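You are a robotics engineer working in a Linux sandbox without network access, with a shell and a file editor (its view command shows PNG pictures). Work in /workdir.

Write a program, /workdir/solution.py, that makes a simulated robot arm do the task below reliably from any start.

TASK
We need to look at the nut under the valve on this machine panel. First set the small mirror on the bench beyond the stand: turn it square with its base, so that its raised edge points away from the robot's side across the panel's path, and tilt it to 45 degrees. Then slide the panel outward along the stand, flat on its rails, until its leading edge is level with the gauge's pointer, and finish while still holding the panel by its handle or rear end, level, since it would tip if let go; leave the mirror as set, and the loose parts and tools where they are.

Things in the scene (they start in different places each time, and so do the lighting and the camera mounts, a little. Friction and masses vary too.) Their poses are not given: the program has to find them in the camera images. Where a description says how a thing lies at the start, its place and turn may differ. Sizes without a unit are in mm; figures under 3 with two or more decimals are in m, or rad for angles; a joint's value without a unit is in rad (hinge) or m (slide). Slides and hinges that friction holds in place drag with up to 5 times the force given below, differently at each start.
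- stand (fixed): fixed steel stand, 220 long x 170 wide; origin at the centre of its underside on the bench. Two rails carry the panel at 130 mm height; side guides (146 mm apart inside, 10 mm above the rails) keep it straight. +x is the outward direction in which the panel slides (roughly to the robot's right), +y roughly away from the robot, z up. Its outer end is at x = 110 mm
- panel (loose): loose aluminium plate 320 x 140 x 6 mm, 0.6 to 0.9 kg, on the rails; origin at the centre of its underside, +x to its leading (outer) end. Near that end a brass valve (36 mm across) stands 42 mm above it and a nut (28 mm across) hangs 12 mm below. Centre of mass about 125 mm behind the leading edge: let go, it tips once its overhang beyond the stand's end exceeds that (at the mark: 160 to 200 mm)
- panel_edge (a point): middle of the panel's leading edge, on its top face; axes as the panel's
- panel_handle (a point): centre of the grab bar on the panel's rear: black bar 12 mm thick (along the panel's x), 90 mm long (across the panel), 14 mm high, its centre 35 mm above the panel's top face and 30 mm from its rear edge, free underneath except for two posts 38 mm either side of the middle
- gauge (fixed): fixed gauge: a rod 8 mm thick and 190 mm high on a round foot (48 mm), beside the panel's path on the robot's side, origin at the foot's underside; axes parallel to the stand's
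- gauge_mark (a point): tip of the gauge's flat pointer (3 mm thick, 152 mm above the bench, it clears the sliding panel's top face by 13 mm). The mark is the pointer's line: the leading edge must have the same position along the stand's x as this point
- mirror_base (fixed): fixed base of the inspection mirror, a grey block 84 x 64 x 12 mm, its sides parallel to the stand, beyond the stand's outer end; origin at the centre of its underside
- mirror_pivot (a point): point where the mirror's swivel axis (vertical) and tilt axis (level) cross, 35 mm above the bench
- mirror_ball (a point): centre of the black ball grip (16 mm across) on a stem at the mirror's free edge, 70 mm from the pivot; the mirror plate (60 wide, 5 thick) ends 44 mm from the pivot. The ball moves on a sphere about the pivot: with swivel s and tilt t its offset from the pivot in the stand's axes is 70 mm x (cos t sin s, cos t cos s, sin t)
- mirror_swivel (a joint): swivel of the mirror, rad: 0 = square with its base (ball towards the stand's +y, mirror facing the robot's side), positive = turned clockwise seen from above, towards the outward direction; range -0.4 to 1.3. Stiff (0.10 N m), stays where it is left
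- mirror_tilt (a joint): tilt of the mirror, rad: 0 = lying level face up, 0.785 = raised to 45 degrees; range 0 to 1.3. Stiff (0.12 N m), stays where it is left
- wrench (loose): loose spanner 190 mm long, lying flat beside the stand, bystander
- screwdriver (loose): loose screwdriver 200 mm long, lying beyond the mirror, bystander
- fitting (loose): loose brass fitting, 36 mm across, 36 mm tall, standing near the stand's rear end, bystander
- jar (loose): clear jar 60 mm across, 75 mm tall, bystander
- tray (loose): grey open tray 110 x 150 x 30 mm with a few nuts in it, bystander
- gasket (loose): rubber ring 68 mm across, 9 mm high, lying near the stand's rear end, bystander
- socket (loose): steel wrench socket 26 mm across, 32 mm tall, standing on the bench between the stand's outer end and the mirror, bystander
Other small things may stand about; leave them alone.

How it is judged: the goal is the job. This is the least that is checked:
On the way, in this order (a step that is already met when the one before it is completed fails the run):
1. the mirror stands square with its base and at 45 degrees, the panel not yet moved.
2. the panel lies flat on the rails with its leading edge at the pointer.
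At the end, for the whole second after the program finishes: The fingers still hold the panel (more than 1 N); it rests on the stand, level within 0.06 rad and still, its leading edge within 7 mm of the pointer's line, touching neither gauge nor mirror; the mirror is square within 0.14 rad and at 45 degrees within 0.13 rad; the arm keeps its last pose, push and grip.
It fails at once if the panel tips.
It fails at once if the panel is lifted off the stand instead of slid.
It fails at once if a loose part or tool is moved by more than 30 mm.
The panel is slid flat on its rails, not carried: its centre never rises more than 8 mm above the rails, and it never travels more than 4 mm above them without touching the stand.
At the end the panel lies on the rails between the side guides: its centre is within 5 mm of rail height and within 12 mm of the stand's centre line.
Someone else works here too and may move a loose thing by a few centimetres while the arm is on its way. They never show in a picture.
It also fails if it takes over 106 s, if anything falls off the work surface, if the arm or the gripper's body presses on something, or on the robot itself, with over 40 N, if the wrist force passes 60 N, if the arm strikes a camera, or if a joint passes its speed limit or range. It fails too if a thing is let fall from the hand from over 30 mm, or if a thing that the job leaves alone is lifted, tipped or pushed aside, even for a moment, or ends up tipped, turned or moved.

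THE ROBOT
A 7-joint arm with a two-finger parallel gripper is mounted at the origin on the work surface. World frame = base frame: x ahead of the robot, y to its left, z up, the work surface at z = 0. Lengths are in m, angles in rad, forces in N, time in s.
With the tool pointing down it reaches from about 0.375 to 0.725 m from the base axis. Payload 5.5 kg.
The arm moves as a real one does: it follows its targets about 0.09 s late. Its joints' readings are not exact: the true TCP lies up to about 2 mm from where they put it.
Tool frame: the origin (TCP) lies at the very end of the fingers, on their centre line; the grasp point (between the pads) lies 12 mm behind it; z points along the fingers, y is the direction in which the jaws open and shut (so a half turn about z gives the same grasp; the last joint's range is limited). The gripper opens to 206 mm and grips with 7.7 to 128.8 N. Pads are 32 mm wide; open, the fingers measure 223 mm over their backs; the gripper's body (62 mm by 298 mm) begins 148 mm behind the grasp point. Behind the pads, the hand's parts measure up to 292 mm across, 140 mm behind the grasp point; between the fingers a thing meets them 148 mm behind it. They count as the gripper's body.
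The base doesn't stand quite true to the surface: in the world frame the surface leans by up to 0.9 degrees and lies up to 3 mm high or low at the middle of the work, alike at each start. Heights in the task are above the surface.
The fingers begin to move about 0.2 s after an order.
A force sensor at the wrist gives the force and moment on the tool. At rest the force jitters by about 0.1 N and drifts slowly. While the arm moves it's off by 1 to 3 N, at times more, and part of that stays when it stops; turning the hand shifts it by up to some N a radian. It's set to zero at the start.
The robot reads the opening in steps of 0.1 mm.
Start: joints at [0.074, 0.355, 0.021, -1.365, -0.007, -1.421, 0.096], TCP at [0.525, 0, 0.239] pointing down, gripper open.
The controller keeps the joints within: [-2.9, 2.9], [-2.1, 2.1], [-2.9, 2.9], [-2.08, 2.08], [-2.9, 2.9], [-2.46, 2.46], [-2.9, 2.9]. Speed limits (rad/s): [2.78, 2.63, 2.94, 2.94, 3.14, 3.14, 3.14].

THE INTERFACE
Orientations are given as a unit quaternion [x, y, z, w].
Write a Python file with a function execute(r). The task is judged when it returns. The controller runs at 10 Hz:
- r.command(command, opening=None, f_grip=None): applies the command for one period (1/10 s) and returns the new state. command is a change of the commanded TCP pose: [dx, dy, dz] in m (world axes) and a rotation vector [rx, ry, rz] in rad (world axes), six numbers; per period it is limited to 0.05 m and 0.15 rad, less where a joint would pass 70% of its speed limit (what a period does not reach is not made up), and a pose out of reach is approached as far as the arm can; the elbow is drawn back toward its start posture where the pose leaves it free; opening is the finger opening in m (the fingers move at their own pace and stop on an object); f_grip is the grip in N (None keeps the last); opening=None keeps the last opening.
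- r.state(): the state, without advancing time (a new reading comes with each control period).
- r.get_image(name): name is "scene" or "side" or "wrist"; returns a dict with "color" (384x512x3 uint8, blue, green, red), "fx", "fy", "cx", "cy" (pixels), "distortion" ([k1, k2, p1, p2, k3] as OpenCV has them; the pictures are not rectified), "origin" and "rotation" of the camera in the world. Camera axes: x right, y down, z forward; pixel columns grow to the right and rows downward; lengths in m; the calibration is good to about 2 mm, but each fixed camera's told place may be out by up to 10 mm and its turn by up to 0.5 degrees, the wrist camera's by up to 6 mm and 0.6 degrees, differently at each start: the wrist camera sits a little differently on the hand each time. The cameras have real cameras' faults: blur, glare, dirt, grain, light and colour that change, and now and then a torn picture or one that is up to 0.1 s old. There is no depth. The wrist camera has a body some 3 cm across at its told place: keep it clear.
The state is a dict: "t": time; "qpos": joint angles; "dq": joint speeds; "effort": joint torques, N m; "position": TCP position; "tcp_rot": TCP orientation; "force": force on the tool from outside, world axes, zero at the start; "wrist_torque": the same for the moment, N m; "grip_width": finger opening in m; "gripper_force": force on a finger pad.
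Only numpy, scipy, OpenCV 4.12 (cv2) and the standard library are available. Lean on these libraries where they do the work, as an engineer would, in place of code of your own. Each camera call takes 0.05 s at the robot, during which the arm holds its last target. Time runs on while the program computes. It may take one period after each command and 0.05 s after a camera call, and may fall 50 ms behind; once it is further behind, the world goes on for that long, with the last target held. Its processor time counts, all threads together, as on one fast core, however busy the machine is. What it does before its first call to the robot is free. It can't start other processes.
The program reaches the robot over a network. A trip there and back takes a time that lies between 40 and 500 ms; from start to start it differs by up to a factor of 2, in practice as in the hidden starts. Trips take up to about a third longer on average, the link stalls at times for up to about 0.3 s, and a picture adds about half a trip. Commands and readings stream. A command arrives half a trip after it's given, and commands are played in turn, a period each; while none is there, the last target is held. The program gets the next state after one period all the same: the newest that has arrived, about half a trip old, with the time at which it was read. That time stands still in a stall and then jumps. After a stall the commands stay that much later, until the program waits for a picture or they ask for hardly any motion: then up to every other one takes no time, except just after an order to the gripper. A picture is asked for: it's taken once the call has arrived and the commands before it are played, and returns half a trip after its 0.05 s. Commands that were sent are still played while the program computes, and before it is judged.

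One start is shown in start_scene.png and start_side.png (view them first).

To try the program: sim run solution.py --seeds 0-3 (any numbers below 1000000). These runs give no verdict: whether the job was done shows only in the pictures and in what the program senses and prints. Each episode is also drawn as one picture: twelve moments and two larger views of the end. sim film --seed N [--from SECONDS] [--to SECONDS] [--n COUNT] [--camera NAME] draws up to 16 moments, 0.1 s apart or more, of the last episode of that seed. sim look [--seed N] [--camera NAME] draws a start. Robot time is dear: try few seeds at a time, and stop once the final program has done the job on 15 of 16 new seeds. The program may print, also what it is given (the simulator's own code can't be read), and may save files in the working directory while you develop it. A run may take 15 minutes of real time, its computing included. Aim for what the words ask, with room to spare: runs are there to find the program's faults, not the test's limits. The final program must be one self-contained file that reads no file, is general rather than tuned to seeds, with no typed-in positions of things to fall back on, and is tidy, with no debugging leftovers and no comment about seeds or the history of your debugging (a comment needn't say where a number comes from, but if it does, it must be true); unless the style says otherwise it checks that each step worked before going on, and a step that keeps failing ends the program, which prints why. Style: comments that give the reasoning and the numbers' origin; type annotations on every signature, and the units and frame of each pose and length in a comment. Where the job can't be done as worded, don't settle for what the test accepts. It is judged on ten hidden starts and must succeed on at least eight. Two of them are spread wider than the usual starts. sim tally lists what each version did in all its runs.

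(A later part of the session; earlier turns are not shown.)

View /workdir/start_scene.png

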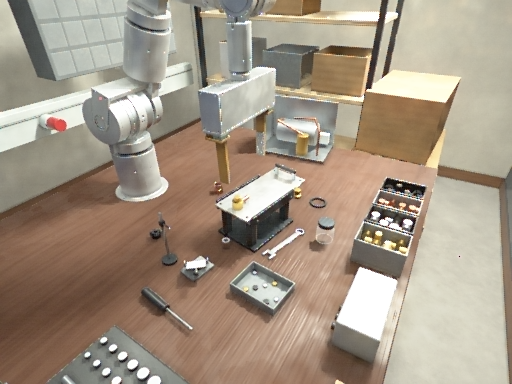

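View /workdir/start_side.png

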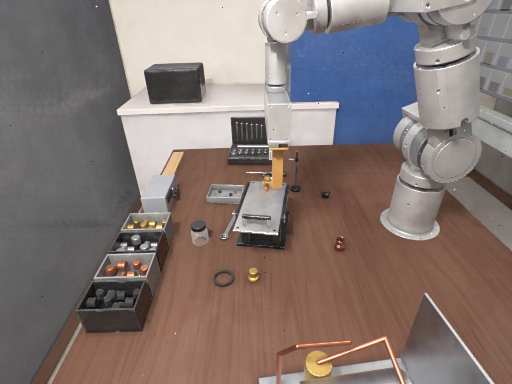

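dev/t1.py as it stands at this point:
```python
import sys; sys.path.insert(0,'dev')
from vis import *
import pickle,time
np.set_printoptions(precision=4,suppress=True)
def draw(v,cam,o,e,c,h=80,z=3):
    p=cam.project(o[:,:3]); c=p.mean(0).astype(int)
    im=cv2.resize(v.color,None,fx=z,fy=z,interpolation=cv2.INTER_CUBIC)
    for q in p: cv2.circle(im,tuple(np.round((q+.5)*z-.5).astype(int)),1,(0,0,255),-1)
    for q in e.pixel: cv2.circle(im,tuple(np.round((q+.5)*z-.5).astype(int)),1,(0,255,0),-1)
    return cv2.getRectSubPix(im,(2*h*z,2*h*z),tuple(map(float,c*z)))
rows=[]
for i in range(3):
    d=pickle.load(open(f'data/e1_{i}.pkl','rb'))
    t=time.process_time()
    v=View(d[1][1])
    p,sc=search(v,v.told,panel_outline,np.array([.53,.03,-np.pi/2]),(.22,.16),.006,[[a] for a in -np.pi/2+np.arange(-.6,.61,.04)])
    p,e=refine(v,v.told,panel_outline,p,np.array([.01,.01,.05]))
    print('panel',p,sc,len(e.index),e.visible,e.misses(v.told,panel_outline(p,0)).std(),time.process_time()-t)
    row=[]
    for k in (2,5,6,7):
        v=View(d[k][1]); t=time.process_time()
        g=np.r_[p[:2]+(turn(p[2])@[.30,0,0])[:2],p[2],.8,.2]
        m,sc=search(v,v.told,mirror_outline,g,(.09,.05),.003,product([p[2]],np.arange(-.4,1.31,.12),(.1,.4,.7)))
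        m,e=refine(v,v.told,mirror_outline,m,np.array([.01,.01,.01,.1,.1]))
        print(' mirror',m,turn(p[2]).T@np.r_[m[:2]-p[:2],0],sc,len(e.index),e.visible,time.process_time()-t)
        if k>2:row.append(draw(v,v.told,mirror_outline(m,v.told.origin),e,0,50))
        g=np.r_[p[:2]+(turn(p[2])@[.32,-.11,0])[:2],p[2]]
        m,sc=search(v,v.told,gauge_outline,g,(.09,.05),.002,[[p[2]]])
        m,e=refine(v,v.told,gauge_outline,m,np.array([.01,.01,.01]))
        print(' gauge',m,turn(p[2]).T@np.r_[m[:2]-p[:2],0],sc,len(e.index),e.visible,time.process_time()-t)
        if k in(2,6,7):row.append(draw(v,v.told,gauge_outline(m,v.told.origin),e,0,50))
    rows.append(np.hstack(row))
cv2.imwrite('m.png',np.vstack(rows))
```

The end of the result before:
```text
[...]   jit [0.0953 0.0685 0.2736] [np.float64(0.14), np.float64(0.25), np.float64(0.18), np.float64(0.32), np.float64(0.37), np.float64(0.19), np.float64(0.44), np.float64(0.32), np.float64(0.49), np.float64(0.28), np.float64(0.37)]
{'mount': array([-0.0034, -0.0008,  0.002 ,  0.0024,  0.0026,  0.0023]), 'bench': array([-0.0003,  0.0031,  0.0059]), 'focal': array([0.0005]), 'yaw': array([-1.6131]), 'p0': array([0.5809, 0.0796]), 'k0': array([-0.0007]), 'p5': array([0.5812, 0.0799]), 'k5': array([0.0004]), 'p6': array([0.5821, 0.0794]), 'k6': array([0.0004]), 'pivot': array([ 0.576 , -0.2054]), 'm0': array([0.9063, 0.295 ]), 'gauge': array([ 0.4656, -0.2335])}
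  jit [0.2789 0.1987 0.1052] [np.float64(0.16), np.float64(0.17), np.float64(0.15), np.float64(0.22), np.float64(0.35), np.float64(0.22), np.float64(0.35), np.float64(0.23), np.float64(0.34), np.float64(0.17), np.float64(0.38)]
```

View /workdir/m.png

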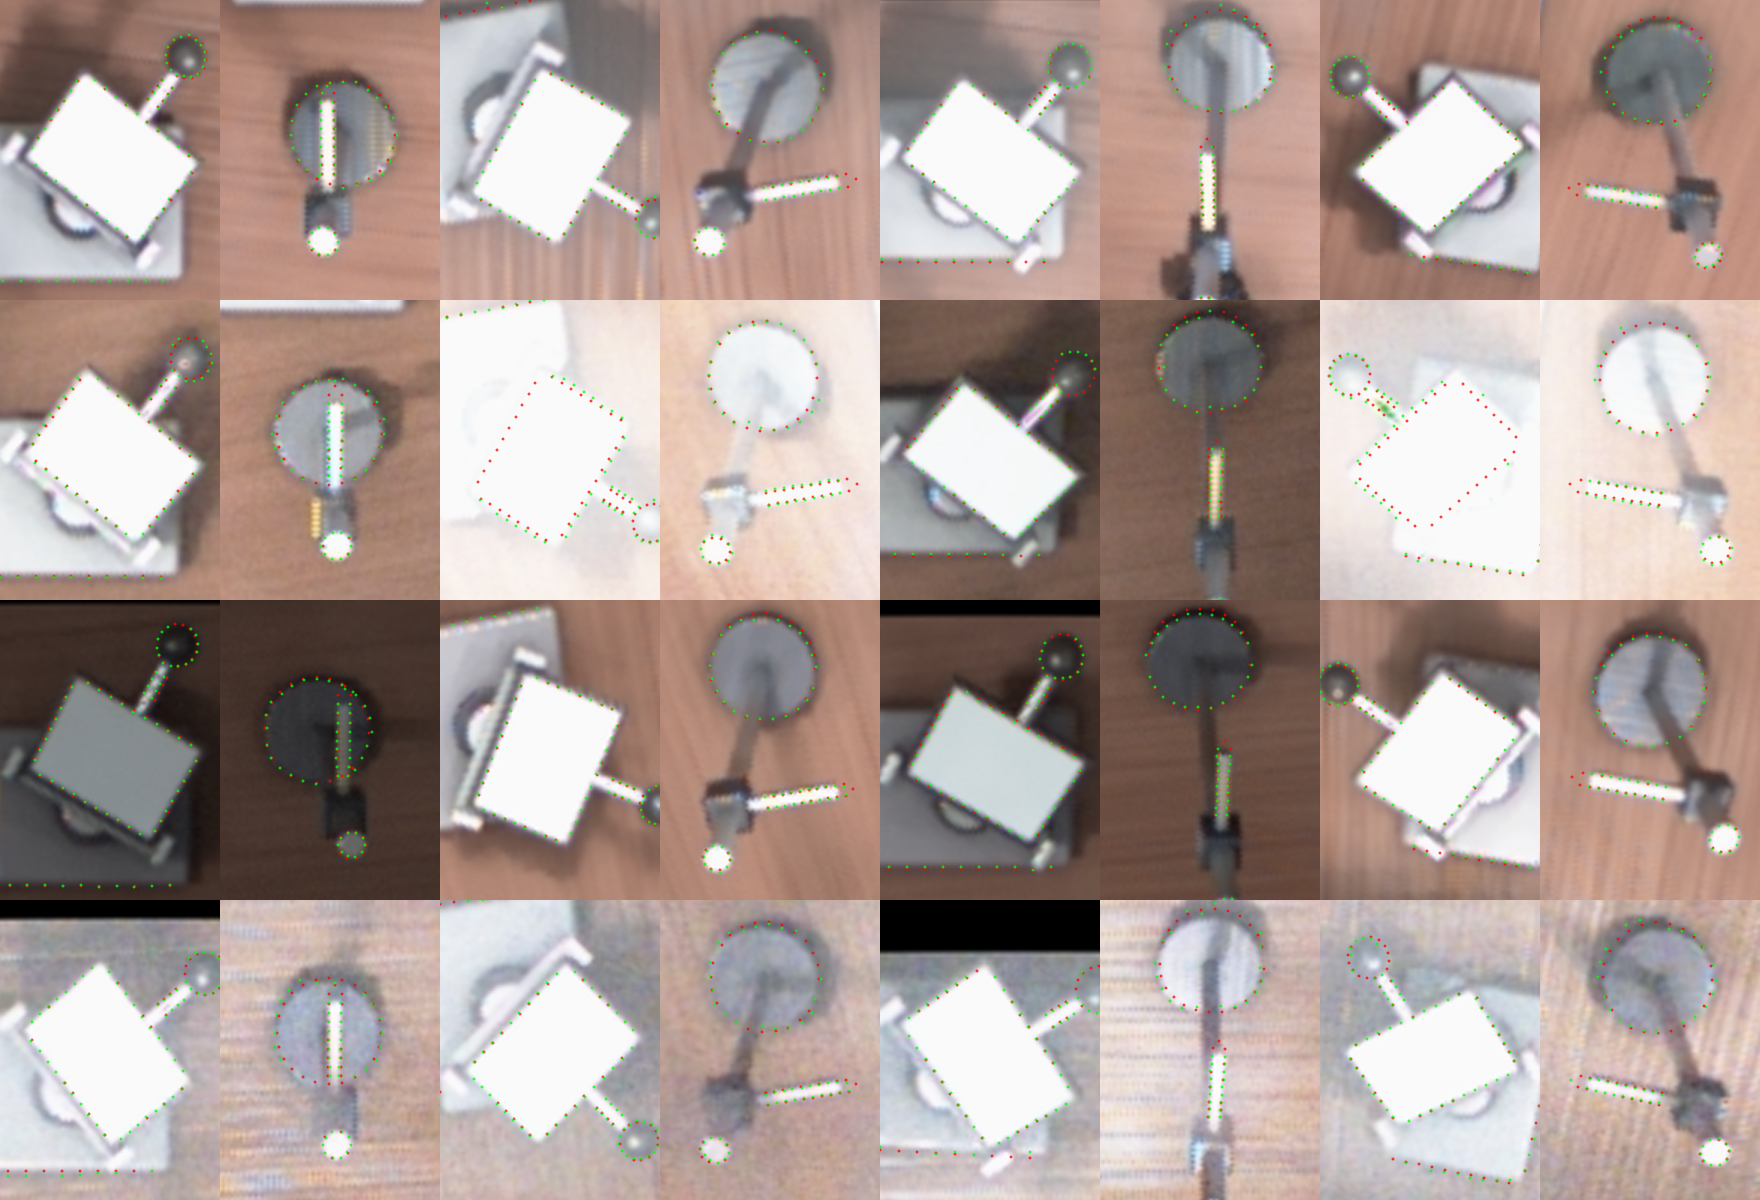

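```bash
cd /workdir; cat > solution.py <<'E'
"""Set the inspection mirror, then slide the panel out to the gauge's pointer and hold it.

Seeing: the outlines of the panel, the mirror and the gauge are found in wrist pictures taken from
several sides. One least-squares fit to all their edges gives the things' poses together with the
error of the camera's mount and the lean of the bench.
Acting: the ball grip is led over its sphere and the mirror is looked at again; then the panel is
pushed by its handle while the hand yields to the rails and guides.

Units: m, rad, N, s; px in pictures. Frames:
  world  the robot's base frame, in which the arm is commanded
  bench  the world frame shifted and leant so that the work surface is z = 0
  stand  the bench's axes turned by `yaw` about z, so that +x is the outward direction
Poses of things, all in the bench frame:
  panel  (x, y, yaw, skew) of its centre; skew is its own turn between the guides
  gauge  (x, y, yaw) of its foot
  mirror (x, y, yaw, swivel, tilt) of its pivot
Pose of the hand, world frame: (x, y, z, heading, lean x, lean y). The TCP is at (x, y, z); the
hand points down, is turned by heading about z, and is then leant by a level rotation vector.
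"""
from __future__ import annotations

from dataclasses import dataclass
from itertools import product
from typing import Any, Callable, Iterable, Sequence

import cv2
import numpy as np
from scipy.optimize import least_squares
from scipy.spatial.transform import Rotation

Array = np.ndarray

# From the task, m; heights are above the bench.
PANEL_LENGTH, PANEL_WIDTH, PANEL_TOP = 0.320, 0.140, 0.136
HANDLE_TO_EDGE, HANDLE_Z, HANDLE_THICKNESS = PANEL_LENGTH - 0.030, PANEL_TOP + 0.035, 0.012
PIVOT_Z, BALL_ARM, BALL_DIAMETER = 0.035, 0.070, 0.016
BASE_LENGTH, BASE_WIDTH, BASE_TOP = 0.084, 0.064, 0.012
ROD_RADIUS, ROD_TOP, POINTER_TOP = 0.004, 0.190, 0.1535
FULL_OPENING, PAD_DEPTH = 0.206, 0.012
MIRROR_GOAL = np.array([0.0, np.pi / 4])  # swivel and tilt, rad

TRAVEL_Z = ROD_TOP + 0.040  # TCP height that clears the tallest thing, the gauge; m, bench frame
PERIOD = 0.1  # of the controller, s


class Failure(Exception):
    """A step did not work; the message says why."""


# ---------------------------------------------------------------------------------- pictures

# What sets a part off from its surroundings. Grey parts can be lighter or darker than the wood,
# as the light falls, but they are always less red.
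BRIGHT, GREY, DARK = range(3)

# The part of a wrist picture that the gripper's body and open fingers leave free, px, with a
# margin for the camera's varying seat.
FREE_PIXELS = np.array([(8, 8), (503, 8), (503, 180), (430, 158), (430, 238), (145, 238),
                        (145, 158), (115, 158), (8, 215)], np.int32)


@dataclass
class Camera:
    """A pinhole camera: origin (m) and axes in the world or bench frame, focal and centre in px."""
    origin: Array
    rotation: Array
    focal: Array
    centre: Array

    def project(self, points: Array) -> Array:
        """Pixels of points (m) given in the same frame as the camera."""
        local = (points - self.origin) @ self.rotation
        return local[:, :2] / local[:, 2:] * self.focal + self.centre


def gradient(image: Array) -> Array:
    """Change of an image per px, to the right and downward."""
    return np.dstack([cv2.Sobel(image, cv2.CV_32F, dx, 1 - dx, scale=1 / 8) for dx in (1, 0)])


def sample(image: Array, pixels: Array) -> Array:
    """Values of an image at a 2-D array of (column, row) positions."""
    return cv2.remap(image, pixels.astype(np.float32), None, cv2.INTER_LINEAR)


class View:
    """A rectified wrist picture with the camera pose that the robot told (world frame)."""

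    def __init__(self, name: str, image: dict[str, Any]) -> None:
        fx, fy, cx, cy = (image[key] for key in ("fx", "fy", "cx", "cy"))
        self.name = name
        self.told = Camera(np.array(image["origin"]), Rotation.from_quat(image["rotation"]).as_matrix(),
                           np.array([fx, fy]), np.array([cx, cy]))
        color = cv2.undistort(image["color"], np.array([[fx, 0, cx], [0, fy, cy], [0, 0, 1]]),
                              np.array(image["distortion"]))
        blue, green, red = cv2.split(color.astype(np.float32))
        # The 40 keeps the grain of dark pictures from dominating the colour ratio.
        greyness = 200 * (blue + green - 2 * red) / (blue + green + 2 * red + 40)
        self.channels = [cv2.GaussianBlur(channel, (0, 0), blur)
                         for channel, blur in (((blue + green) / 2, 0.7), (greyness, 1.2), (-red, 0.9))]
        self.free = cv2.fillPoly(np.zeros(red.shape, np.uint8), [FREE_PIXELS], 1)
        # Most pixels lie on no edge, so the median slope measures the grain.
        self.grain = np.array([np.median(np.linalg.norm(gradient(channel), axis=2)[self.free > 0])
                               for channel in self.channels])

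    def directions(self, channel: int, blur: float) -> Array:
        """Gradients after a blur (px), scaled to 1 on any clear edge, so exposure doesn't matter."""
        slope = gradient(cv2.GaussianBlur(self.channels[channel], (0, 0), blur))
        size = np.linalg.norm(slope, axis=2)
        scale = self.free / (size + 3 * np.median(size[self.free > 0]) + 1e-3)
        return (slope * scale[..., None]).astype(np.float32)


# ---------------------------------------------------------------------------------- outlines
# An outline has one row per point: position (3, m), tangent (3), channel. It runs anticlockwise
# seen from above, and its channel is higher inside than outside.

def turn(angle: float) -> Array:
    """Rotation matrix about z."""
    c, s = np.cos(angle), np.sin(angle)
    return np.array([[c, -s, 0], [s, c, 0], [0, 0, 1]])


def rectangle(half_x: float, y0: float, y1: float, z: float, counts: Sequence[int], channel: int) -> Array:
    """A level rectangle (m) with `counts` points on its -y, +x, +y and -x sides."""
    corners = np.array([(-half_x, y0, z), (half_x, y0, z), (half_x, y1, z), (-half_x, y1, z)])
    sides = np.roll(corners, -1, axis=0) - corners
    return np.array([np.r_[corner + side * (i + 1) / (count + 1), side / np.linalg.norm(side), channel]
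                     for corner, side, count in zip(corners, sides, counts) for i in range(count)])


def ring(radius: float, z: float, count: int, channel: int) -> Array:
    """A level circle (m) about the z axis."""
    return np.array([(radius * np.cos(a), radius * np.sin(a), z, -np.sin(a), np.cos(a), 0, channel)
                     for a in np.arange(count) * 2 * np.pi / count])


# Each in its thing's own frame, m. The sizes written as numbers were measured in wrist pictures;
# ball and foot show about 0.5 mm less in radius than they are.
PANEL_RIM = rectangle(PANEL_LENGTH / 2, -PANEL_WIDTH / 2, PANEL_WIDTH / 2, PANEL_TOP, (24, 16, 24, 16), BRIGHT)
GLASS_AND_STEM = np.vstack([rectangle(0.028, 0.0017, 0.0422, 0.0027, (10, 8, 10, 8), BRIGHT),
                            rectangle(0.0024, 0.046, 0.061, 0.0, (0, 4, 0, 4), BRIGHT)])
BALL_RIM = ring(0.0075, 0.0, 16, DARK)
# The plate can hide the base's other two sides.
BASE_RIM = rectangle(BASE_LENGTH / 2, -BASE_WIDTH / 2, BASE_WIDTH / 2, BASE_TOP, (10, 0, 0, 10), GREY)
FOOT_RIM = ring(0.0233, 0.010, 24, GREY)
POINTER_AND_ROD = np.vstack([rectangle(0.002, 0.010, 0.036, POINTER_TOP, (0, 10, 0, 10), BRIGHT),
                             ring(ROD_RADIUS, ROD_TOP, 10, BRIGHT)])


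def placed(outline: Array, rotation: Array, origin: Sequence[float]) -> Array:
    """An outline carried from its own frame to `origin` (m) in the bench frame."""
    return np.column_stack([outline[:, :3] @ rotation.T + origin, outline[:, 3:6] @ rotation.T, outline[:, 6]])


def silhouette(rim: Array, eye: Array) -> Array:
    """A block's top rim, dropped to the bench where its side faces the eye (m, bench frame)."""
    to_eye = eye - rim[:, :3]
    outline = rim.copy()
    outline[to_eye[:, 0] * rim[:, 4] > to_eye[:, 1] * rim[:, 3], 2] = 0
    return outline


def ball_centre(mirror: Array) -> Array:
    """The ball grip's centre (m, bench frame) for a mirror pose."""
    x, y, yaw, swivel, tilt = mirror
    return turn(yaw - swivel) @ [0, BALL_ARM * np.cos(tilt), BALL_ARM * np.sin(tilt)] + [x, y, PIVOT_Z]


def panel_outline(panel: Array, eye: Array) -> Array:
    """The panel's top rim, bench frame; it is the same from every eye above it."""
    return placed(PANEL_RIM, turn(panel[2] + panel[3]), (*panel[:2], 0))


def gauge_outline(gauge: Array, eye: Array) -> Array:
    """The gauge as seen from `eye` (m), bench frame."""
    frame = turn(gauge[2]), (*gauge[:2], 0)
    return np.vstack([placed(POINTER_AND_ROD, *frame), silhouette(placed(FOOT_RIM, *frame), eye)])


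def mirror_outline(mirror: Array, eye: Array) -> Array:
    """The mirror as seen from `eye` (m), bench frame."""
    x, y, yaw, swivel, tilt = mirror
    plate = turn(yaw - swivel) @ cv2.Rodrigues(np.array([tilt, 0.0, 0.0]))[0]
    ball = ball_centre(mirror)
    # A ball's outline is a circle that faces the eye.
    sx, sy, sz = (eye - ball) / np.linalg.norm(eye - ball)
    facing = cv2.Rodrigues(np.array([-sy, sx, 0.0]) / np.sinc(np.arccos(min(sz, 1.0)) / np.pi))[0]
    return np.vstack([placed(GLASS_AND_STEM, plate, (x, y, PIVOT_Z)), placed(BALL_RIM, facing, ball),
                      silhouette(placed(BASE_RIM, turn(yaw), (x, y, 0)), eye)])


Shape = Callable[[Array, Array], Array]  # (pose, eye) -> outline


# ---------------------------------------------------------------------------------- finding things

def inward(camera: Camera, outline: Array) -> Array:
    """The outline's inward unit normals in the picture."""
    tangent = camera.project(outline[:, :3] + 1e-4 * outline[:, 3:6]) - camera.project(outline[:, :3])
    return tangent[:, ::-1] * [1, -1] / np.linalg.norm(tangent, axis=1, keepdims=True)


def search(view: View, camera: Camera, shape: Shape, guess: Array, reach: Sequence[float], step: float,
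           angle_sets: Iterable[Sequence[float]]) -> tuple[Array, float]:
    """The pose whose outline best follows the picture's edges, and its score (at most 1).

    Tried are all `angle_sets` (the pose without x and y) on a grid of `step` (m) that goes
    `reach` (m) to both sides of `guess` along the stand's x and y.
    """
    grid = product(*(np.arange(-half, half + step / 2, step) for half in reach), [0.0])
    shifts = np.array(list(grid)) @ turn(guess[2]).T
    local_shifts = (shifts @ camera.rotation).astype(np.float32)
    (fx, fy), (cx, cy) = camera.focal.tolist(), camera.centre.tolist()
    blur = 0.5 * step * fx / camera.origin[2]  # half a grid step in px, so no edge falls through
    channels = np.unique(shape(guess, camera.origin)[:, 6]).astype(int)
    fields = {channel: view.directions(channel, blur) for channel in channels}
    best_pose, best_score = guess, -1.0
    for angles in angle_sets:
        outline = shape(np.r_[guess[:2], angles], camera.origin)
        normals = inward(camera, outline).astype(np.float32)
        local = ((outline[:, :3] - camera.origin) @ camera.rotation).astype(np.float32)
        scores = np.zeros(len(shifts))
        for channel, field in fields.items():
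            own = outline[:, 6] == channel
            x, y, z = (local_shifts[:, i, None] + local[own, i] for i in range(3))
            found = cv2.remap(field, x / z * fx + cx, y / z * fy + cy, cv2.INTER_NEAREST)
            scores += found.reshape(len(shifts), -1) @ normals[own].ravel() / len(outline)
        top = scores.argmax()
        if scores[top] > best_score:
            best_pose, best_score = np.r_[guess[:2] + shifts[top, :2], angles], float(scores[top])
    return best_pose, best_score


@dataclass
class Edges:
    """Edge points found for the rows `index` of an outline."""
    index: Array
    pixels: Array
    normals: Array
    weights: Array
    visible: float  # share of the outline that lies in the free part of the picture

    def misses(self, camera: Camera, outline: Array) -> Array:
        """Weighted distances (px) from the outline, shrunk beyond 0.7 px to tame stray edges."""
        offsets = camera.project(outline[self.index, :3]) - self.pixels
        miss = self.weights * np.sum(offsets * self.normals, axis=1)
        return miss / (1 + (miss / 0.7) ** 2) ** 0.25


def find_edges(view: View, camera: Camera, outline: Array, reach: float) -> Edges:
    """The steepest inward rise within `reach` px of each outline point."""
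    pixels, normals = camera.project(outline[:, :3]), inward(camera, outline)
    channels = outline[:, 6].astype(int)
    offsets = np.arange(-reach - 0.5, reach + 0.6, 0.5)
    across = pixels[:, None] + offsets[:, None] * normals[:, None]
    along = normals[:, None, ::-1] * [1, -1]
    profiles = np.array([np.mean([sample(image, across + k * along) for k in (-1, 0, 1)], axis=0)
                         for image in view.channels])[channels, np.arange(len(outline))]
    rise = profiles[:, 2:] - profiles[:, :-2]
    peak, grain = rise.argmax(axis=1), view.grain[channels]
    visible = sample(view.free, across).min(axis=1) > 0
    index = np.flatnonzero(visible & (peak > 0) & (peak < rise.shape[1] - 1) & (rise.max(axis=1) > 1.5 * grain))
    # A parabola through the peak and its neighbours places the edge between the samples.
    before, top, after = (rise[index, peak[index] + k] for k in (-1, 0, 1))
    offset = offsets[peak[index] + 1] + 0.25 * (after - before) / (2 * top - before - after + 1e-9)
    return Edges(index, pixels[index] + offset[:, None] * normals[index], normals[index],
                 top / (top + 4 * grain[index]), float(visible.mean()))


@dataclass
class Sighting:
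    """One thing in one view; `pose` (bench frame) is what this view alone says."""
    view: View
    shape: Shape
    keys: tuple[str, ...]  # the scene's unknowns that make up the thing's pose
    pose: Array
    score: float
    edges: Edges


class Scene:
    """All unknowns, each with a prior, and the sightings that determine them."""

    BENCH_CENTRE = np.array([0.55, 0.0, 0.0])  # middle of the arm's reach; m, world frame

    def __init__(self) -> None:
        self.values: dict[str, Array] = {}
        self.priors: dict[str, tuple[Array, Array]] = {}
        self.sightings: list[Sighting] = []
        # The spreads are about half of the task's bounds: 6 mm and 0.6 degrees for the mount (shift
        # and rotation vector, camera frame), 3 mm and 0.9 degrees for the bench (height and lean).
        self.declare("mount", np.zeros(6), [0.003] * 3 + [0.005] * 3)
        self.declare("bench", np.zeros(3), [0.002, 0.008, 0.008])

    def declare(self, key: str, guess: Sequence[float], spread: Sequence[float] | float) -> None:
        """Add an unknown with its prior mean and standard deviation (m or rad)."""
        self.values[key] = np.array(guess, float)
        self.priors[key] = (np.array(guess, float), np.broadcast_to(spread, len(guess)))

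    def add_view(self, image: dict[str, Any]) -> View:
        """Take in a picture; its own small shift (m, world frame) stands for the joints' errors."""
        view = View(f"view {len(self.values)}", image)
        self.declare(view.name, np.zeros(3), 0.0007)
        return view

    def pose(self, keys: Iterable[str]) -> Array:
        """The present values of these unknowns, joined."""
        return np.concatenate([self.values[key] for key in keys])

    def lean(self) -> Array:
        """The bench's axes in the world frame."""
        return cv2.Rodrigues(np.r_[self.values["bench"][1:], 0])[0]

    def to_world(self, point: Array) -> Array:
        """A point (m) carried from the bench frame to the world frame."""
        return self.lean() @ (point - self.BENCH_CENTRE) + self.BENCH_CENTRE + [0, 0, self.values["bench"][0]]

    def to_bench(self, point: Array) -> Array:
        """A point (m) carried from the world frame to the bench frame."""
        return (point - self.BENCH_CENTRE - [0, 0, self.values["bench"][0]]) @ self.lean() + self.BENCH_CENTRE

    def camera(self, view: View) -> Camera:
        """The view's corrected camera, bench frame."""
        told, mount = view.told, self.values["mount"]
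        return Camera(self.to_bench(told.origin + told.rotation @ mount[:3] + self.values[view.name]),
                      self.lean().T @ told.rotation @ cv2.Rodrigues(mount[3:])[0], told.focal, told.centre)

    def sight(self, view: View, shape: Shape, keys: tuple[str, ...], guess: Array, reach: Sequence[float],
              step: float, angle_sets: Iterable[Sequence[float]]) -> Sighting | None:
        """Search for a thing (see `search`) and fit it to this view; None if it doesn't show well."""
        camera = self.camera(view)
        pose, score = search(view, camera, shape, guess, reach, step, angle_sets)
        spread = np.array([0.01, 0.01, 0.02, 0.1, 0.1])[:len(pose)]  # how far the grid may be off; m, rad
        for pixels in (4, 3, 2.5):
            edges = find_edges(view, camera, shape(pose, camera.origin), pixels)

            def residuals(change: Array) -> Array:
                return np.r_[edges.misses(camera, shape(pose + change * spread, camera.origin)), change]

            pose = pose + spread * least_squares(residuals, np.zeros(len(pose)), max_nfev=6).x
        # Clear views score 0.5 to 0.9 on what is visible, those washed out by glare about 0.3.
        if edges.visible < 0.3 or score < 0.4 * edges.visible:
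            return None
        return Sighting(view, shape, keys, pose, score, edges)

    def solve(self) -> None:
        """Fit all unknowns to all sightings, then again to edges found along the common answer."""
        self.fit()
        for seen in self.sightings:
            camera = self.camera(seen.view)
            seen.edges = find_edges(seen.view, camera, seen.shape(self.pose(seen.keys), camera.origin), 2.5)
        self.fit()

    def fit(self) -> None:
        """One least-squares fit, with each unknown counted in standard deviations of its prior."""
        keys = list(self.values)
        mean, spread = (np.concatenate([self.priors[key][i] for key in keys]) for i in (0, 1))
        cuts = np.cumsum([len(self.values[key]) for key in keys])[:-1]

        def residuals(scaled: Array) -> Array:
            self.values.update(zip(keys, np.split(mean + scaled * spread, cuts)))
            parts = [scaled]
            for seen in self.sightings:
                camera = self.camera(seen.view)
                parts.append(seen.edges.misses(camera, seen.shape(self.pose(seen.keys), camera.origin)))
            return np.concatenate(parts)

        residuals(least_squares(residuals, (self.pose(keys) - mean) / spread, ftol=1e-3, max_nfev=12).x)


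# ---------------------------------------------------------------------------------- the arm

def hand_rotation(pose: Array) -> Rotation:
    """The tool's orientation (world frame) for a hand pose."""
    return Rotation.from_rotvec([*pose[4:], 0]) * Rotation.from_euler("xz", [np.pi, pose[3]])


def eased(duration: float) -> Array:
    """Shares of a way, one per period, that start and stop softly; the peak speed is pi/2 of the mean."""
    count = int(np.ceil(duration / PERIOD))
    return (1 - np.cos(np.pi * np.arange(1, count + 1) / count)) / 2


class Arm:
    """Commands hand poses. The link is slow, so motions are planned ahead and then waited for."""

    def __init__(self, robot: Any) -> None:
        self.robot = robot
        self.state = robot.state()
        self.position = np.array(self.state["position"])  # commanded TCP; m, world frame
        self.rotation = Rotation.from_quat(self.state["tcp_rot"])
        self.pose = np.r_[self.position, 0, 0, 0]

    def step(self, pose: Array, opening: float | None = None, grip: float | None = None) -> None:
        """Command a hand pose, and if given an opening (m) and grip (N), for one period."""
        rotation = hand_rotation(pose)
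        change = np.r_[pose[:3] - self.position, (rotation * self.rotation.inv()).as_rotvec()]
        self.state = self.robot.command(change, opening, grip)
        self.pose, self.position, self.rotation = pose, pose[:3], rotation

    def move(self, goal: Array, speed: float = 0.35, opening: float | None = None) -> None:
        """Go straight to a hand pose at a peak `speed` (m/s), turning at 90% of the allowed 1.5 rad/s."""
        start, way = self.pose, goal - self.pose
        duration = np.pi / 2 * max(np.linalg.norm(way[:3]) / speed, np.linalg.norm(way[3:]) / 1.35, 0.25)
        for count, share in enumerate(eased(duration)):
            self.step(start + share * way, None if count else opening)

    def wait(self, duration: float, done: Callable[[], bool] = lambda: False) -> bool:
        """Hold the pose for `duration` (s) or until `done`; says whether it is done."""
        for _ in range(round(duration / PERIOD)):
            if done():
                break
            self.step(self.pose)
        return done()

    def still(self) -> bool:
        """Whether the newest reading shows the joints at rest."""
        return bool(np.abs(self.state["dq"]).max() < 0.03)

    def arrived(self) -> bool:
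        """Whether the hand rests within 2 mm and 0.01 rad of the commanded pose."""
        twist = (Rotation.from_quat(self.state["tcp_rot"]) * self.rotation.inv()).magnitude()
        return self.still() and np.linalg.norm(self.state["position"] - self.position) < 0.002 and twist < 0.01

    def settle(self) -> None:
        """Wait for the hand to arrive, and make up for motion that the controller left out."""
        for _ in range(3):
            if self.wait(2.0, self.arrived):  # well over the slowest trip plus a stall
                return
            if np.linalg.norm(self.force()) > 15:  # far beyond the sensor's drift, N
                raise Failure("the hand ran into something")
            if self.still():
                self.position = np.array(self.state["position"])
                self.rotation = Rotation.from_quat(self.state["tcp_rot"])
                self.step(self.pose)
        raise Failure(f"the hand does not reach {np.round(self.pose[:3], 3)} m")

    def force(self) -> Array:
        """The newest force on the tool; N, world frame."""
        return np.array(self.state["force"])

    def mean_force(self) -> Array:
        """The force on the resting tool over half a second; N, world frame."""
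        readings = []
        for _ in range(5):
            self.step(self.pose)
            readings.append(self.force())
        return np.mean(readings, axis=0)

    def grasp(self, width: float, grip: float) -> bool:
        """Close with `grip` (N); says whether the fingers hold something `width` (m) thick."""
        self.step(self.pose, 0.0, grip)
        self.wait(3.0, lambda: self.holds(width))
        self.wait(0.3)
        return self.holds(width)

    def holds(self, width: float) -> bool:
        """Whether the pads press on something `width` (m) thick, within 3 mm."""
        return abs(self.state["grip_width"] - width) < 0.003 and self.state["gripper_force"] > 4

    def release(self, opening: float) -> None:
        """Open the fingers to `opening` (m) and wait for them."""
        self.step(self.pose, opening)
        if not self.wait(3.0, lambda: self.state["grip_width"] > opening - 0.005):
            raise Failure("the fingers do not open")

    def picture(self) -> dict[str, Any]:
        """A wrist picture, once the arm's lag (0.09 s), its sway and a stale frame (0.1 s) are past."""
        self.wait(0.4)
        return self.robot.get_image("wrist")


def viewpoint(target: Array, heading: float, pitch: float, distance: float) -> Array:
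    """A hand pose that shows `target` (m, world frame) from `distance` (m) beyond the TCP.

    `pitch` swings the camera out along the heading. It is changed as little as needed to keep the
    elbow bent: at full stretch the arm flips over and can hit itself.
    """
    def pose_at(angle: float) -> Array:
        pose = np.array([0, 0, 0, heading, -angle * np.sin(heading), angle * np.cos(heading)])
        # The middle of the picture's free part lies at about x = 45, y = -18 mm in the tool frame.
        pose[:3] = target - hand_rotation(pose).apply([0.045, -0.018, distance])
        return pose

    def cost(angle: float) -> float:
        # Fitted to the arm's readings: the wrist is 0.53 m behind the TCP, the shoulder 0.35 m
        # high, and between 0.55 and 0.78 m apart they leave the elbow bent by 1.8 to 0.9 rad.
        pose = pose_at(angle)
        span = np.linalg.norm(pose[:3] - hand_rotation(pose).apply([0, 0, 0.53]) - [0, 0, 0.35])
        return abs(angle - pitch) + 100 * max(0.55 - span, span - 0.78, 0.0)

    return pose_at(min(np.linspace(-0.3, 0.35, 27), key=cost))


def upright(scene: Scene, point: Array, yaw: float) -> Array:
    """The hand pose square to the bench with the TCP at `point` (m, bench frame), jaws along `yaw`."""
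    return np.r_[scene.to_world(point), yaw + np.pi / 2, scene.values["bench"][1:]]


# ---------------------------------------------------------------------------------- looking

def on_stand(panel: Array, x: float, y: float, z: float) -> Array:
    """The point (m, bench frame) that is x, y (stand axes) from the panel's centre and z above the bench."""
    return np.r_[panel[:2], 0] + turn(panel[2]) @ [x, y, z]


def keep_panel(scene: Scene, seen: Sighting) -> Array:
    """Enter a sighting of the panel and return its fitted pose.

    It gets a pose of its own in each view, since someone may shift it in between.
    """
    place, _, skew = seen.keys
    scene.declare(place, seen.pose[:2], 0.05)
    scene.declare(skew, [0.0], 0.005)
    scene.sightings.append(seen)
    scene.solve()
    return scene.pose(seen.keys)


def panel_keys(view: View) -> tuple[str, str, str]:
    """The unknowns that make up the panel's pose in this view."""
    return f"panel, {view.name}", "yaw", f"skew, {view.name}"


def find_panel(arm: Arm, scene: Scene) -> Array:
    """Look over the bench from high up and return the panel's pose; it also gives the stand's yaw."""
    start = arm.pose
    outward = -np.pi / 2  # roughly to the robot's right
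    # 0.2 m above the start the picture covers about 0.7 by 0.35 m; shifts (m, world frame).
    for shift in ((-0.025, 0.05), (-0.075, 0.20), (0.0, -0.10)):
        arm.move(start + np.r_[shift, 0.2, 0, 0, 0])
        view = scene.add_view(arm.picture())
        seen = scene.sight(view, panel_outline, panel_keys(view), np.r_[arm.pose[:2], outward, 0], (0.28, 0.19),
                           0.006, [(outward + turned, 0) for turned in np.linspace(-0.6, 0.6, 31)])
        if seen and seen.score > 0.35:
            scene.declare("yaw", [seen.pose[2] + seen.pose[3]], 0.1)
            return keep_panel(scene, seen)
    raise Failure("the panel is not to be seen")


def sight_panel(arm: Arm, scene: Scene, panel: Array) -> Sighting | None:
    """Take a picture from where the hand is and find the panel within 70 mm of its last pose."""
    view = scene.add_view(arm.picture())
    return scene.sight(view, panel_outline, panel_keys(view), panel, (0.07, 0.016), 0.002,
                       [(panel[2], skew) for skew in (-0.02, 0, 0.02)])


def agreeing(sightings: list[Sighting]) -> list[Sighting]:
    """Those within 25 mm of the best one, best first; the mount's error explains no more than that."""
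    ranked = sorted(sightings, key=lambda seen: -seen.score)
    return [seen for seen in ranked if np.linalg.norm(seen.pose[:2] - ranked[0].pose[:2]) < 0.025]


# Heading from the stand's +y, and pitch; rad. The mount's error turns with the hand, so opposite
# headings reveal it; the pitch gives depth and dodges glare. The later ones are spares.
SURVEY_STANCES = ((0.0, 0.0), (1.4, 0.2), (0.0, 0.25), (-1.4, 0.2), (-0.7, 0.35), (-1.2, -0.1), (0.7, 0.35),
                  (1.2, -0.1))
CHECK_STANCES = ((0.0, 0.0), (0.7, 0.2), (0.0, 0.25), (-0.7, 0.2))
VIEW_DISTANCE, VIEW_HEIGHT = 0.21, 0.06  # m; together they keep the fingers above TRAVEL_Z


def survey(arm: Arm, scene: Scene, panel: Array) -> Array:
    """Find the gauge and the mirror, calibrating the camera on them; returns the mirror's pose."""
    yaw = panel[2]
    # Where to search, m: the mark lies 160 to 200 mm beyond the stand's end, which the panel starts
    # just over; the gauge stands beside the panel's path, the mirror under it.
    mirror_area = on_stand(panel, PANEL_LENGTH / 2 + 0.14, 0.0, 0.0)[:2]
    gauge_area = on_stand(panel, PANEL_LENGTH / 2 + 0.16, -PANEL_WIDTH / 2 - 0.04, 0.0)[:2]
    mirrors: list[Sighting] = []
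    gauges: list[Sighting] = []
    for heading, pitch in SURVEY_STANCES:
        middle = [agreeing(found)[0].pose[:2] if found else area
                  for found, area in ((mirrors, mirror_area), (gauges, gauge_area))]
        # The ball reaches out on the far side, so the mirror gets the larger share of the picture.
        target = np.r_[np.average(middle, axis=0, weights=(2, 1)), VIEW_HEIGHT]
        arm.move(viewpoint(target, yaw + np.pi / 2 + heading, pitch, VIEW_DISTANCE))
        view = scene.add_view(arm.picture())
        mirror = scene.sight(view, mirror_outline, ("pivot", "yaw", "mirror"), np.r_[mirror_area, yaw, 0, 0],
                             (0.10, 0.06), 0.003, product([yaw], np.arange(-0.4, 1.35, 0.12), (0.1, 0.35, 0.6, 0.85)))
        gauge = scene.sight(view, gauge_outline, ("gauge", "yaw"), np.r_[gauge_area, yaw], (0.10, 0.05), 0.002,
                            [[yaw]])
        mirrors += [mirror] if mirror else []
        gauges += [gauge] if gauge else []
        if min(len(agreeing(mirrors)), len(agreeing(gauges))) >= 4:
            break
    mirrors, gauges = agreeing(mirrors), agreeing(gauges)
    if min(len(mirrors), len(gauges)) < 2:
        raise Failure(f"too few clear views: {len(mirrors)} of the mirror, {len(gauges)} of the gauge")
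    scene.declare("pivot", mirrors[0].pose[:2], 0.05)
    scene.declare("mirror", mirrors[0].pose[3:], 0.5)
    scene.declare("gauge", gauges[0].pose[:2], 0.05)
    scene.sightings += mirrors + gauges
    scene.solve()
    return scene.pose(mirrors[0].keys)


def look_at_mirror(arm: Arm, scene: Scene, mirror: Array) -> Array:
    """Measure the mirror's angles anew, over the joints' whole ranges; returns its pose."""
    yaw, key = mirror[2], f"mirror {len(scene.values)}"
    found: list[Sighting] = []
    for heading, pitch in CHECK_STANCES:
        arm.move(viewpoint(np.r_[mirror[:2], VIEW_HEIGHT], yaw + np.pi / 2 + heading, pitch, VIEW_DISTANCE))
        seen = scene.sight(scene.add_view(arm.picture()), mirror_outline, ("pivot", "yaw", key), mirror,
                           (0.002, 0.002), 0.002, product([yaw], np.arange(-0.4, 1.35, 0.08), np.arange(0, 1.3, 0.08)))
        found += [seen] if seen else []
        if len(found) == 2:
            break
    if not found:
        raise Failure("the mirror is not to be seen after setting it")
    scene.declare(key, agreeing(found)[0].pose[3:], 0.5)
    scene.sightings += found
    scene.solve()
    return scene.pose(found[0].keys)


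# ---------------------------------------------------------------------------------- the mirror

BALL_OPENING = 0.050  # m; 17 mm to spare on each side of the ball
BALL_GRIP = 20.0  # N; the joints drag with up to 10 N at the ball, and a light grip lets it roll
MIRROR_TOLERANCE = 0.05  # rad; under half of what the task allows


def ball_grasp(scene: Scene, mirror: Array, height: float | None = None) -> Array:
    """The hand pose that holds the ball, or the one above it at `height` (m, bench frame).

    The jaws lie along the tilt axis, so the stem passes between them at any tilt. The ball sits
    9 mm behind the fingertips and 2 mm off their middle, which keeps them about 10 mm from the plate.
    """
    jaws = mirror[2] - mirror[3]
    point = ball_centre(mirror) + turn(jaws) @ [0, 0.002, -0.009]
    return upright(scene, point if height is None else np.r_[point[:2], height], jaws)


def lead_ball(arm: Arm, scene: Scene, mirror: Array) -> None:
    """Take the ball, lead it over its sphere to the goal, let go and withdraw upward."""
    arm.move(ball_grasp(scene, mirror, TRAVEL_Z), opening=BALL_OPENING)
    arm.settle()
    arm.move(ball_grasp(scene, mirror), speed=0.15)
    arm.settle()
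    rest = arm.force()
    if arm.grasp(BALL_DIAMETER, BALL_GRIP):
        way = np.r_[0, 0, 0, MIRROR_GOAL - mirror[3:]]
        for share in eased(1.0 + 3.0 * np.linalg.norm(way)):  # under 40 mm/s at the ball
            arm.step(ball_grasp(scene, mirror + share * way))
            if np.linalg.norm(arm.force() - rest) > 35:  # N; far more than the joints' drag
                break
        arm.wait(0.5)
    arm.release(BALL_OPENING)
    arm.move(np.r_[arm.pose[:2], TRAVEL_Z, arm.pose[3:]], speed=0.25)
    arm.step(arm.pose, FULL_OPENING)  # out of the camera's way


def set_mirror(arm: Arm, scene: Scene, mirror: Array) -> None:
    """Turn the mirror square and to 45 degrees, until the pictures confirm it."""
    for _ in range(3):
        lead_ball(arm, scene, mirror)
        mirror = look_at_mirror(arm, scene, mirror)
        print(f"mirror: swivel {mirror[3]:.3f} rad, tilt {mirror[4]:.3f} rad")
        if np.abs(mirror[3:] - MIRROR_GOAL).max() < MIRROR_TOLERANCE:
            return
    raise Failure("the mirror does not come to square and 45 degrees")


# ---------------------------------------------------------------------------------- the panel

CENTRING_GRIP, HANDLE_GRIP = 20.0, 60.0  # N


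def handle_point(panel: Array, height: float) -> Array:
    """The point (m, bench frame) at `height` on the vertical through the handle's centre."""
    return np.r_[panel[:2], height] + turn(panel[2] + panel[3]) @ [PANEL_LENGTH / 2 - HANDLE_TO_EDGE, 0, 0]


def take_handle(arm: Arm, scene: Scene, panel: Array) -> tuple[Array, Array]:
    """Grip the handle; returns the panel's pose and the force reading (N, world frame) just before."""
    arm.move(viewpoint(np.r_[panel[:2], PANEL_TOP], panel[2] + np.pi / 2, 0.0, 0.17))
    if seen := sight_panel(arm, scene, panel):
        panel = keep_panel(scene, seen)
    for _ in range(3):
        # A last look from right above the handle, in case someone has shifted the panel.
        arm.move(upright(scene, handle_point(panel, TRAVEL_Z), panel[2]))
        if seen := sight_panel(arm, scene, panel):
            panel = keep_panel(scene, seen)
        # The fingers stay wide open on the way down. Even after a later shift the bar is between
        # them, and closing draws it to the TCP, which fixes where the leading edge is.
        arm.move(upright(scene, handle_point(panel, TRAVEL_Z), panel[2] + panel[3]))
        arm.settle()
        arm.move(upright(scene, handle_point(panel, HANDLE_Z - PAD_DEPTH), panel[2] + panel[3]), speed=0.10)
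        arm.settle()
        rest = arm.mean_force()
        if arm.grasp(HANDLE_THICKNESS, CENTRING_GRIP) and arm.grasp(HANDLE_THICKNESS, HANDLE_GRIP):
            return panel, rest
        arm.release(FULL_OPENING)
    raise Failure("the fingers do not get hold of the handle")


def slide_panel(arm: Arm, scene: Scene, panel: Array, rest: Array) -> Array:
    """Push the gripped panel to the mark; returns the pose it should then have."""
    stand = scene.lean() @ turn(panel[2])  # the stand's axes in the world frame
    mark = scene.to_world(np.r_[scene.values["gauge"], POINTER_TOP])
    start = arm.pose
    distance = (mark - start[:3]) @ stand[:, 0] - HANDLE_TO_EDGE
    give = np.zeros(3)
    for share in np.r_[eased(np.pi / 2 * distance / 0.035), np.ones(25)]:
        force = (arm.force() - rest) @ stand
        if np.linalg.norm(force) > 40 or not arm.holds(HANDLE_THICKNESS):
            raise Failure(f"the slide stopped with a force of {np.round(force)} N (stand axes)")
        press = 2 + 8 * share
        give[1:] += PERIOD * 4e-5 * (force[1:] - [0, press])
        arm.step(start + np.r_[stand @ (give + [share * distance, 0, 0]), -share * panel[3], 0, 0])
    short = (mark - arm.state["position"]) @ stand[:, 0] - HANDLE_TO_EDGE
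    print("short", short, "give", give, "distance", distance)
    return np.r_[on_stand(panel, distance, 0, 0)[:2], panel[2], 0]


def confirm_panel(arm: Arm, scene: Scene, panel: Array) -> None:
    """Check in a picture of the panel's rear end that its leading edge is at the mark."""
    for _ in range(3):
        if seen := sight_panel(arm, scene, panel):
            beyond = (seen.pose[:2] - scene.values["gauge"]) @ turn(panel[2])[:2, 0] + PANEL_LENGTH / 2
            if abs(beyond) < 0.004 and arm.holds(HANDLE_THICKNESS):
                print(f"panel: held, leading edge {1000 * beyond:+.1f} mm from the pointer's line")
                return
    raise Failure("the pictures do not confirm the panel at the mark")


def execute(r: Any) -> None:
    """Do the job. If a step fails the arm stays as it is, so a gripped panel is never let go."""
    arm, scene = Arm(r), Scene()
    try:
        panel = find_panel(arm, scene)
        set_mirror(arm, scene, survey(arm, scene, panel))
        panel, rest = take_handle(arm, scene, scene.pose(scene.sightings[0].keys))
        confirm_panel(arm, scene, slide_panel(arm, scene, panel, rest))
    except Failure as failure:
        print(f"stopped: {failure}")
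E
cat > dev/mk.py <<'E'
import sys
s=open('solution.py').read()
s+='''

import pickle
np.set_printoptions(precision=4,suppress=True,linewidth=200)
_execute=execute
LOG=dict(img=[],st=[],ev=[],sight=[],extra=[])
class Proxy:
    def __init__(s,r): s.r=r
    def state(s): return s.r.state()
    def command(s,c,o=None,g=None):
        st=s.r.command(c,o,g); LOG['st'].append((np.array(c),o,g,st)); return st
    def get_image(s,n):
        im=s.r.get_image(n); LOG['img'].append(im); return im
def _wrap(name):
    f=globals()[name]
    def g(*a,**k):
        i=len(LOG['st']); LOG['scene']=a[1]
        out=f(*a,**k); LOG['ev'].append((name,i,len(LOG['st']),out)); return out
    globals()[name]=g
for n in 'find_panel survey lead_ball look_at_mirror take_handle slide_panel confirm_panel'.split(): _wrap(n)
_sight=Scene.sight
def sight(self,view,shape,*a):
    s=_sight(self,view,shape,*a); LOG['sight'].append((len(LOG['img'])-1,shape.__name__,None if s is None else (s.score,s.edges.visible,s.pose))); return s
Scene.sight=sight
def execute(r):
    try:
        _execute(Proxy(r))
        LOG['t']=r.state()['t']
        if LOG['t']<98:
            for n in ('scene','side'): LOG['extra'].append(r.get_image(n))
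    finally:
        sc=LOG.pop('scene'); LOG['values']=sc.values
        p=LOG['ev'][0][3] if LOG['ev'] else [0,0]
        name=f'data/r_{p[0]:.3f}_{p[1]:.3f}.pkl'
        pickle.dump(LOG,open(name,'wb'))
        print(name,' '.join(f"{e[0]}:{LOG['st'][e[2]-1][3]['t']:.0f}" for e in LOG['ev']))
        print(' '.join(f"{i}{n[0]}:{s[0]/s[1]:.2f}" if s else f"{i}{n[0]}:--" for i,n,s in LOG['sight']))
        print('mirror0',sc.values.get('mirror'),'bench',sc.values['bench'],'mount',sc.values['mount'],'jit',max(np.abs(v).max() for k,v in sc.values.items() if k.startswith('view')).round(4))
        R=turn(sc.values['yaw'][0])[:2,:2]
        print('panels',[(np.round((v-p[:2])@R*1000,1).tolist()) for k,v in sc.values.items() if k.startswith('panel')],'skew',[round(float(v[0]),4) for k,v in sc.values.items() if k.startswith('skew')])
        q=np.array([s[3]['qpos'] for s in LOG['st']]); print('qmin',q.min(0).round(2),'qmax',q.max(0).round(2))
        for e in LOG['ev']:
            if e[0] in('lead_ball','slide_panel'):
                F=np.array([s[3]['force'] for s in LOG['st'][e[1]:e[2]]])@turn(sc.values['yaw'][0]); print(e[0],'F',F.min(0).round(1),F.max(0).round(1),F[-1].round(1))
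'''
open('dev/run.py','w').write(s)
E
python3 dev/mk.py; sim run dev/run.py --seeds 9
```

```text
seed 9: ran (63.98 s, 2.63 s of it while the program computed)
  peaks (forces smoothed over 0.04 s; joint_speed as a share of its limit): {'wrist_N': 26.92, 'joint_speed': 0.41}
  printed:
    mirror: swivel 0.136 rad, tilt 0.866 rad
    mirror: swivel 0.011 rad, tilt 0.795 rad
    short -0.00021477939870262475 give [0.     0.0001 0.0008] distance 0.13694536264504892
    panel: held, leading edge +0.2 mm from the pointer's line
    data/r_0.565_0.112.pkl find_panel:1 survey:12 lead_ball:25 look_at_mirror:28 lead_ball:38 look_at_mirror:41 take_handle:52 slide_panel:61 confirm_panel:61
    0p:0.86 1m:0.77 1g:0.85 2m:0.55 2g:0.79 3m:0.74 3g:0.84 4m:0.71 4g:0.81 5m:0.74 6m:0.76 7m:0.76 8m:0.81 9p:0.91 10p:0.88 11p:0.84
    mirror0 [0.9571 0.2527] bench [-0.0001  0.0048  0.0111] mount [-0.0035  0.0006  0.0002 -0.0021 -0.0018  0.0011] jit 0.0004
    panels [[-5.7, -2.7], [-5.8, -3.1], [-6.2, -2.9]] skew [0.0001, 0.0003, -0.0022]
    qmin [-0.37  0.31 -0.05 -1.37 -0.31 -1.98 -1.52] qmax [ 0.44  0.82  0.28 -0.71  0.16 -1.22  0.95]
    lead_ball F [ -5.3 -15.9 -13.6] [8.3 2.1 1.4] [-0.8  0.4  0.3]
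    lead_ball F [-1.  -3.8 -2.3] [6.8 1.5 2.7] [-0.3 -0.6  1. ]
    slide_panel F [-5.5 -0.8 -3.2] [ 0.6  1.  25.6] [-2.5  0.3  7.9]
seed 9 drawn, picture: /workdir/pics/film_10_9.png
1 run
```

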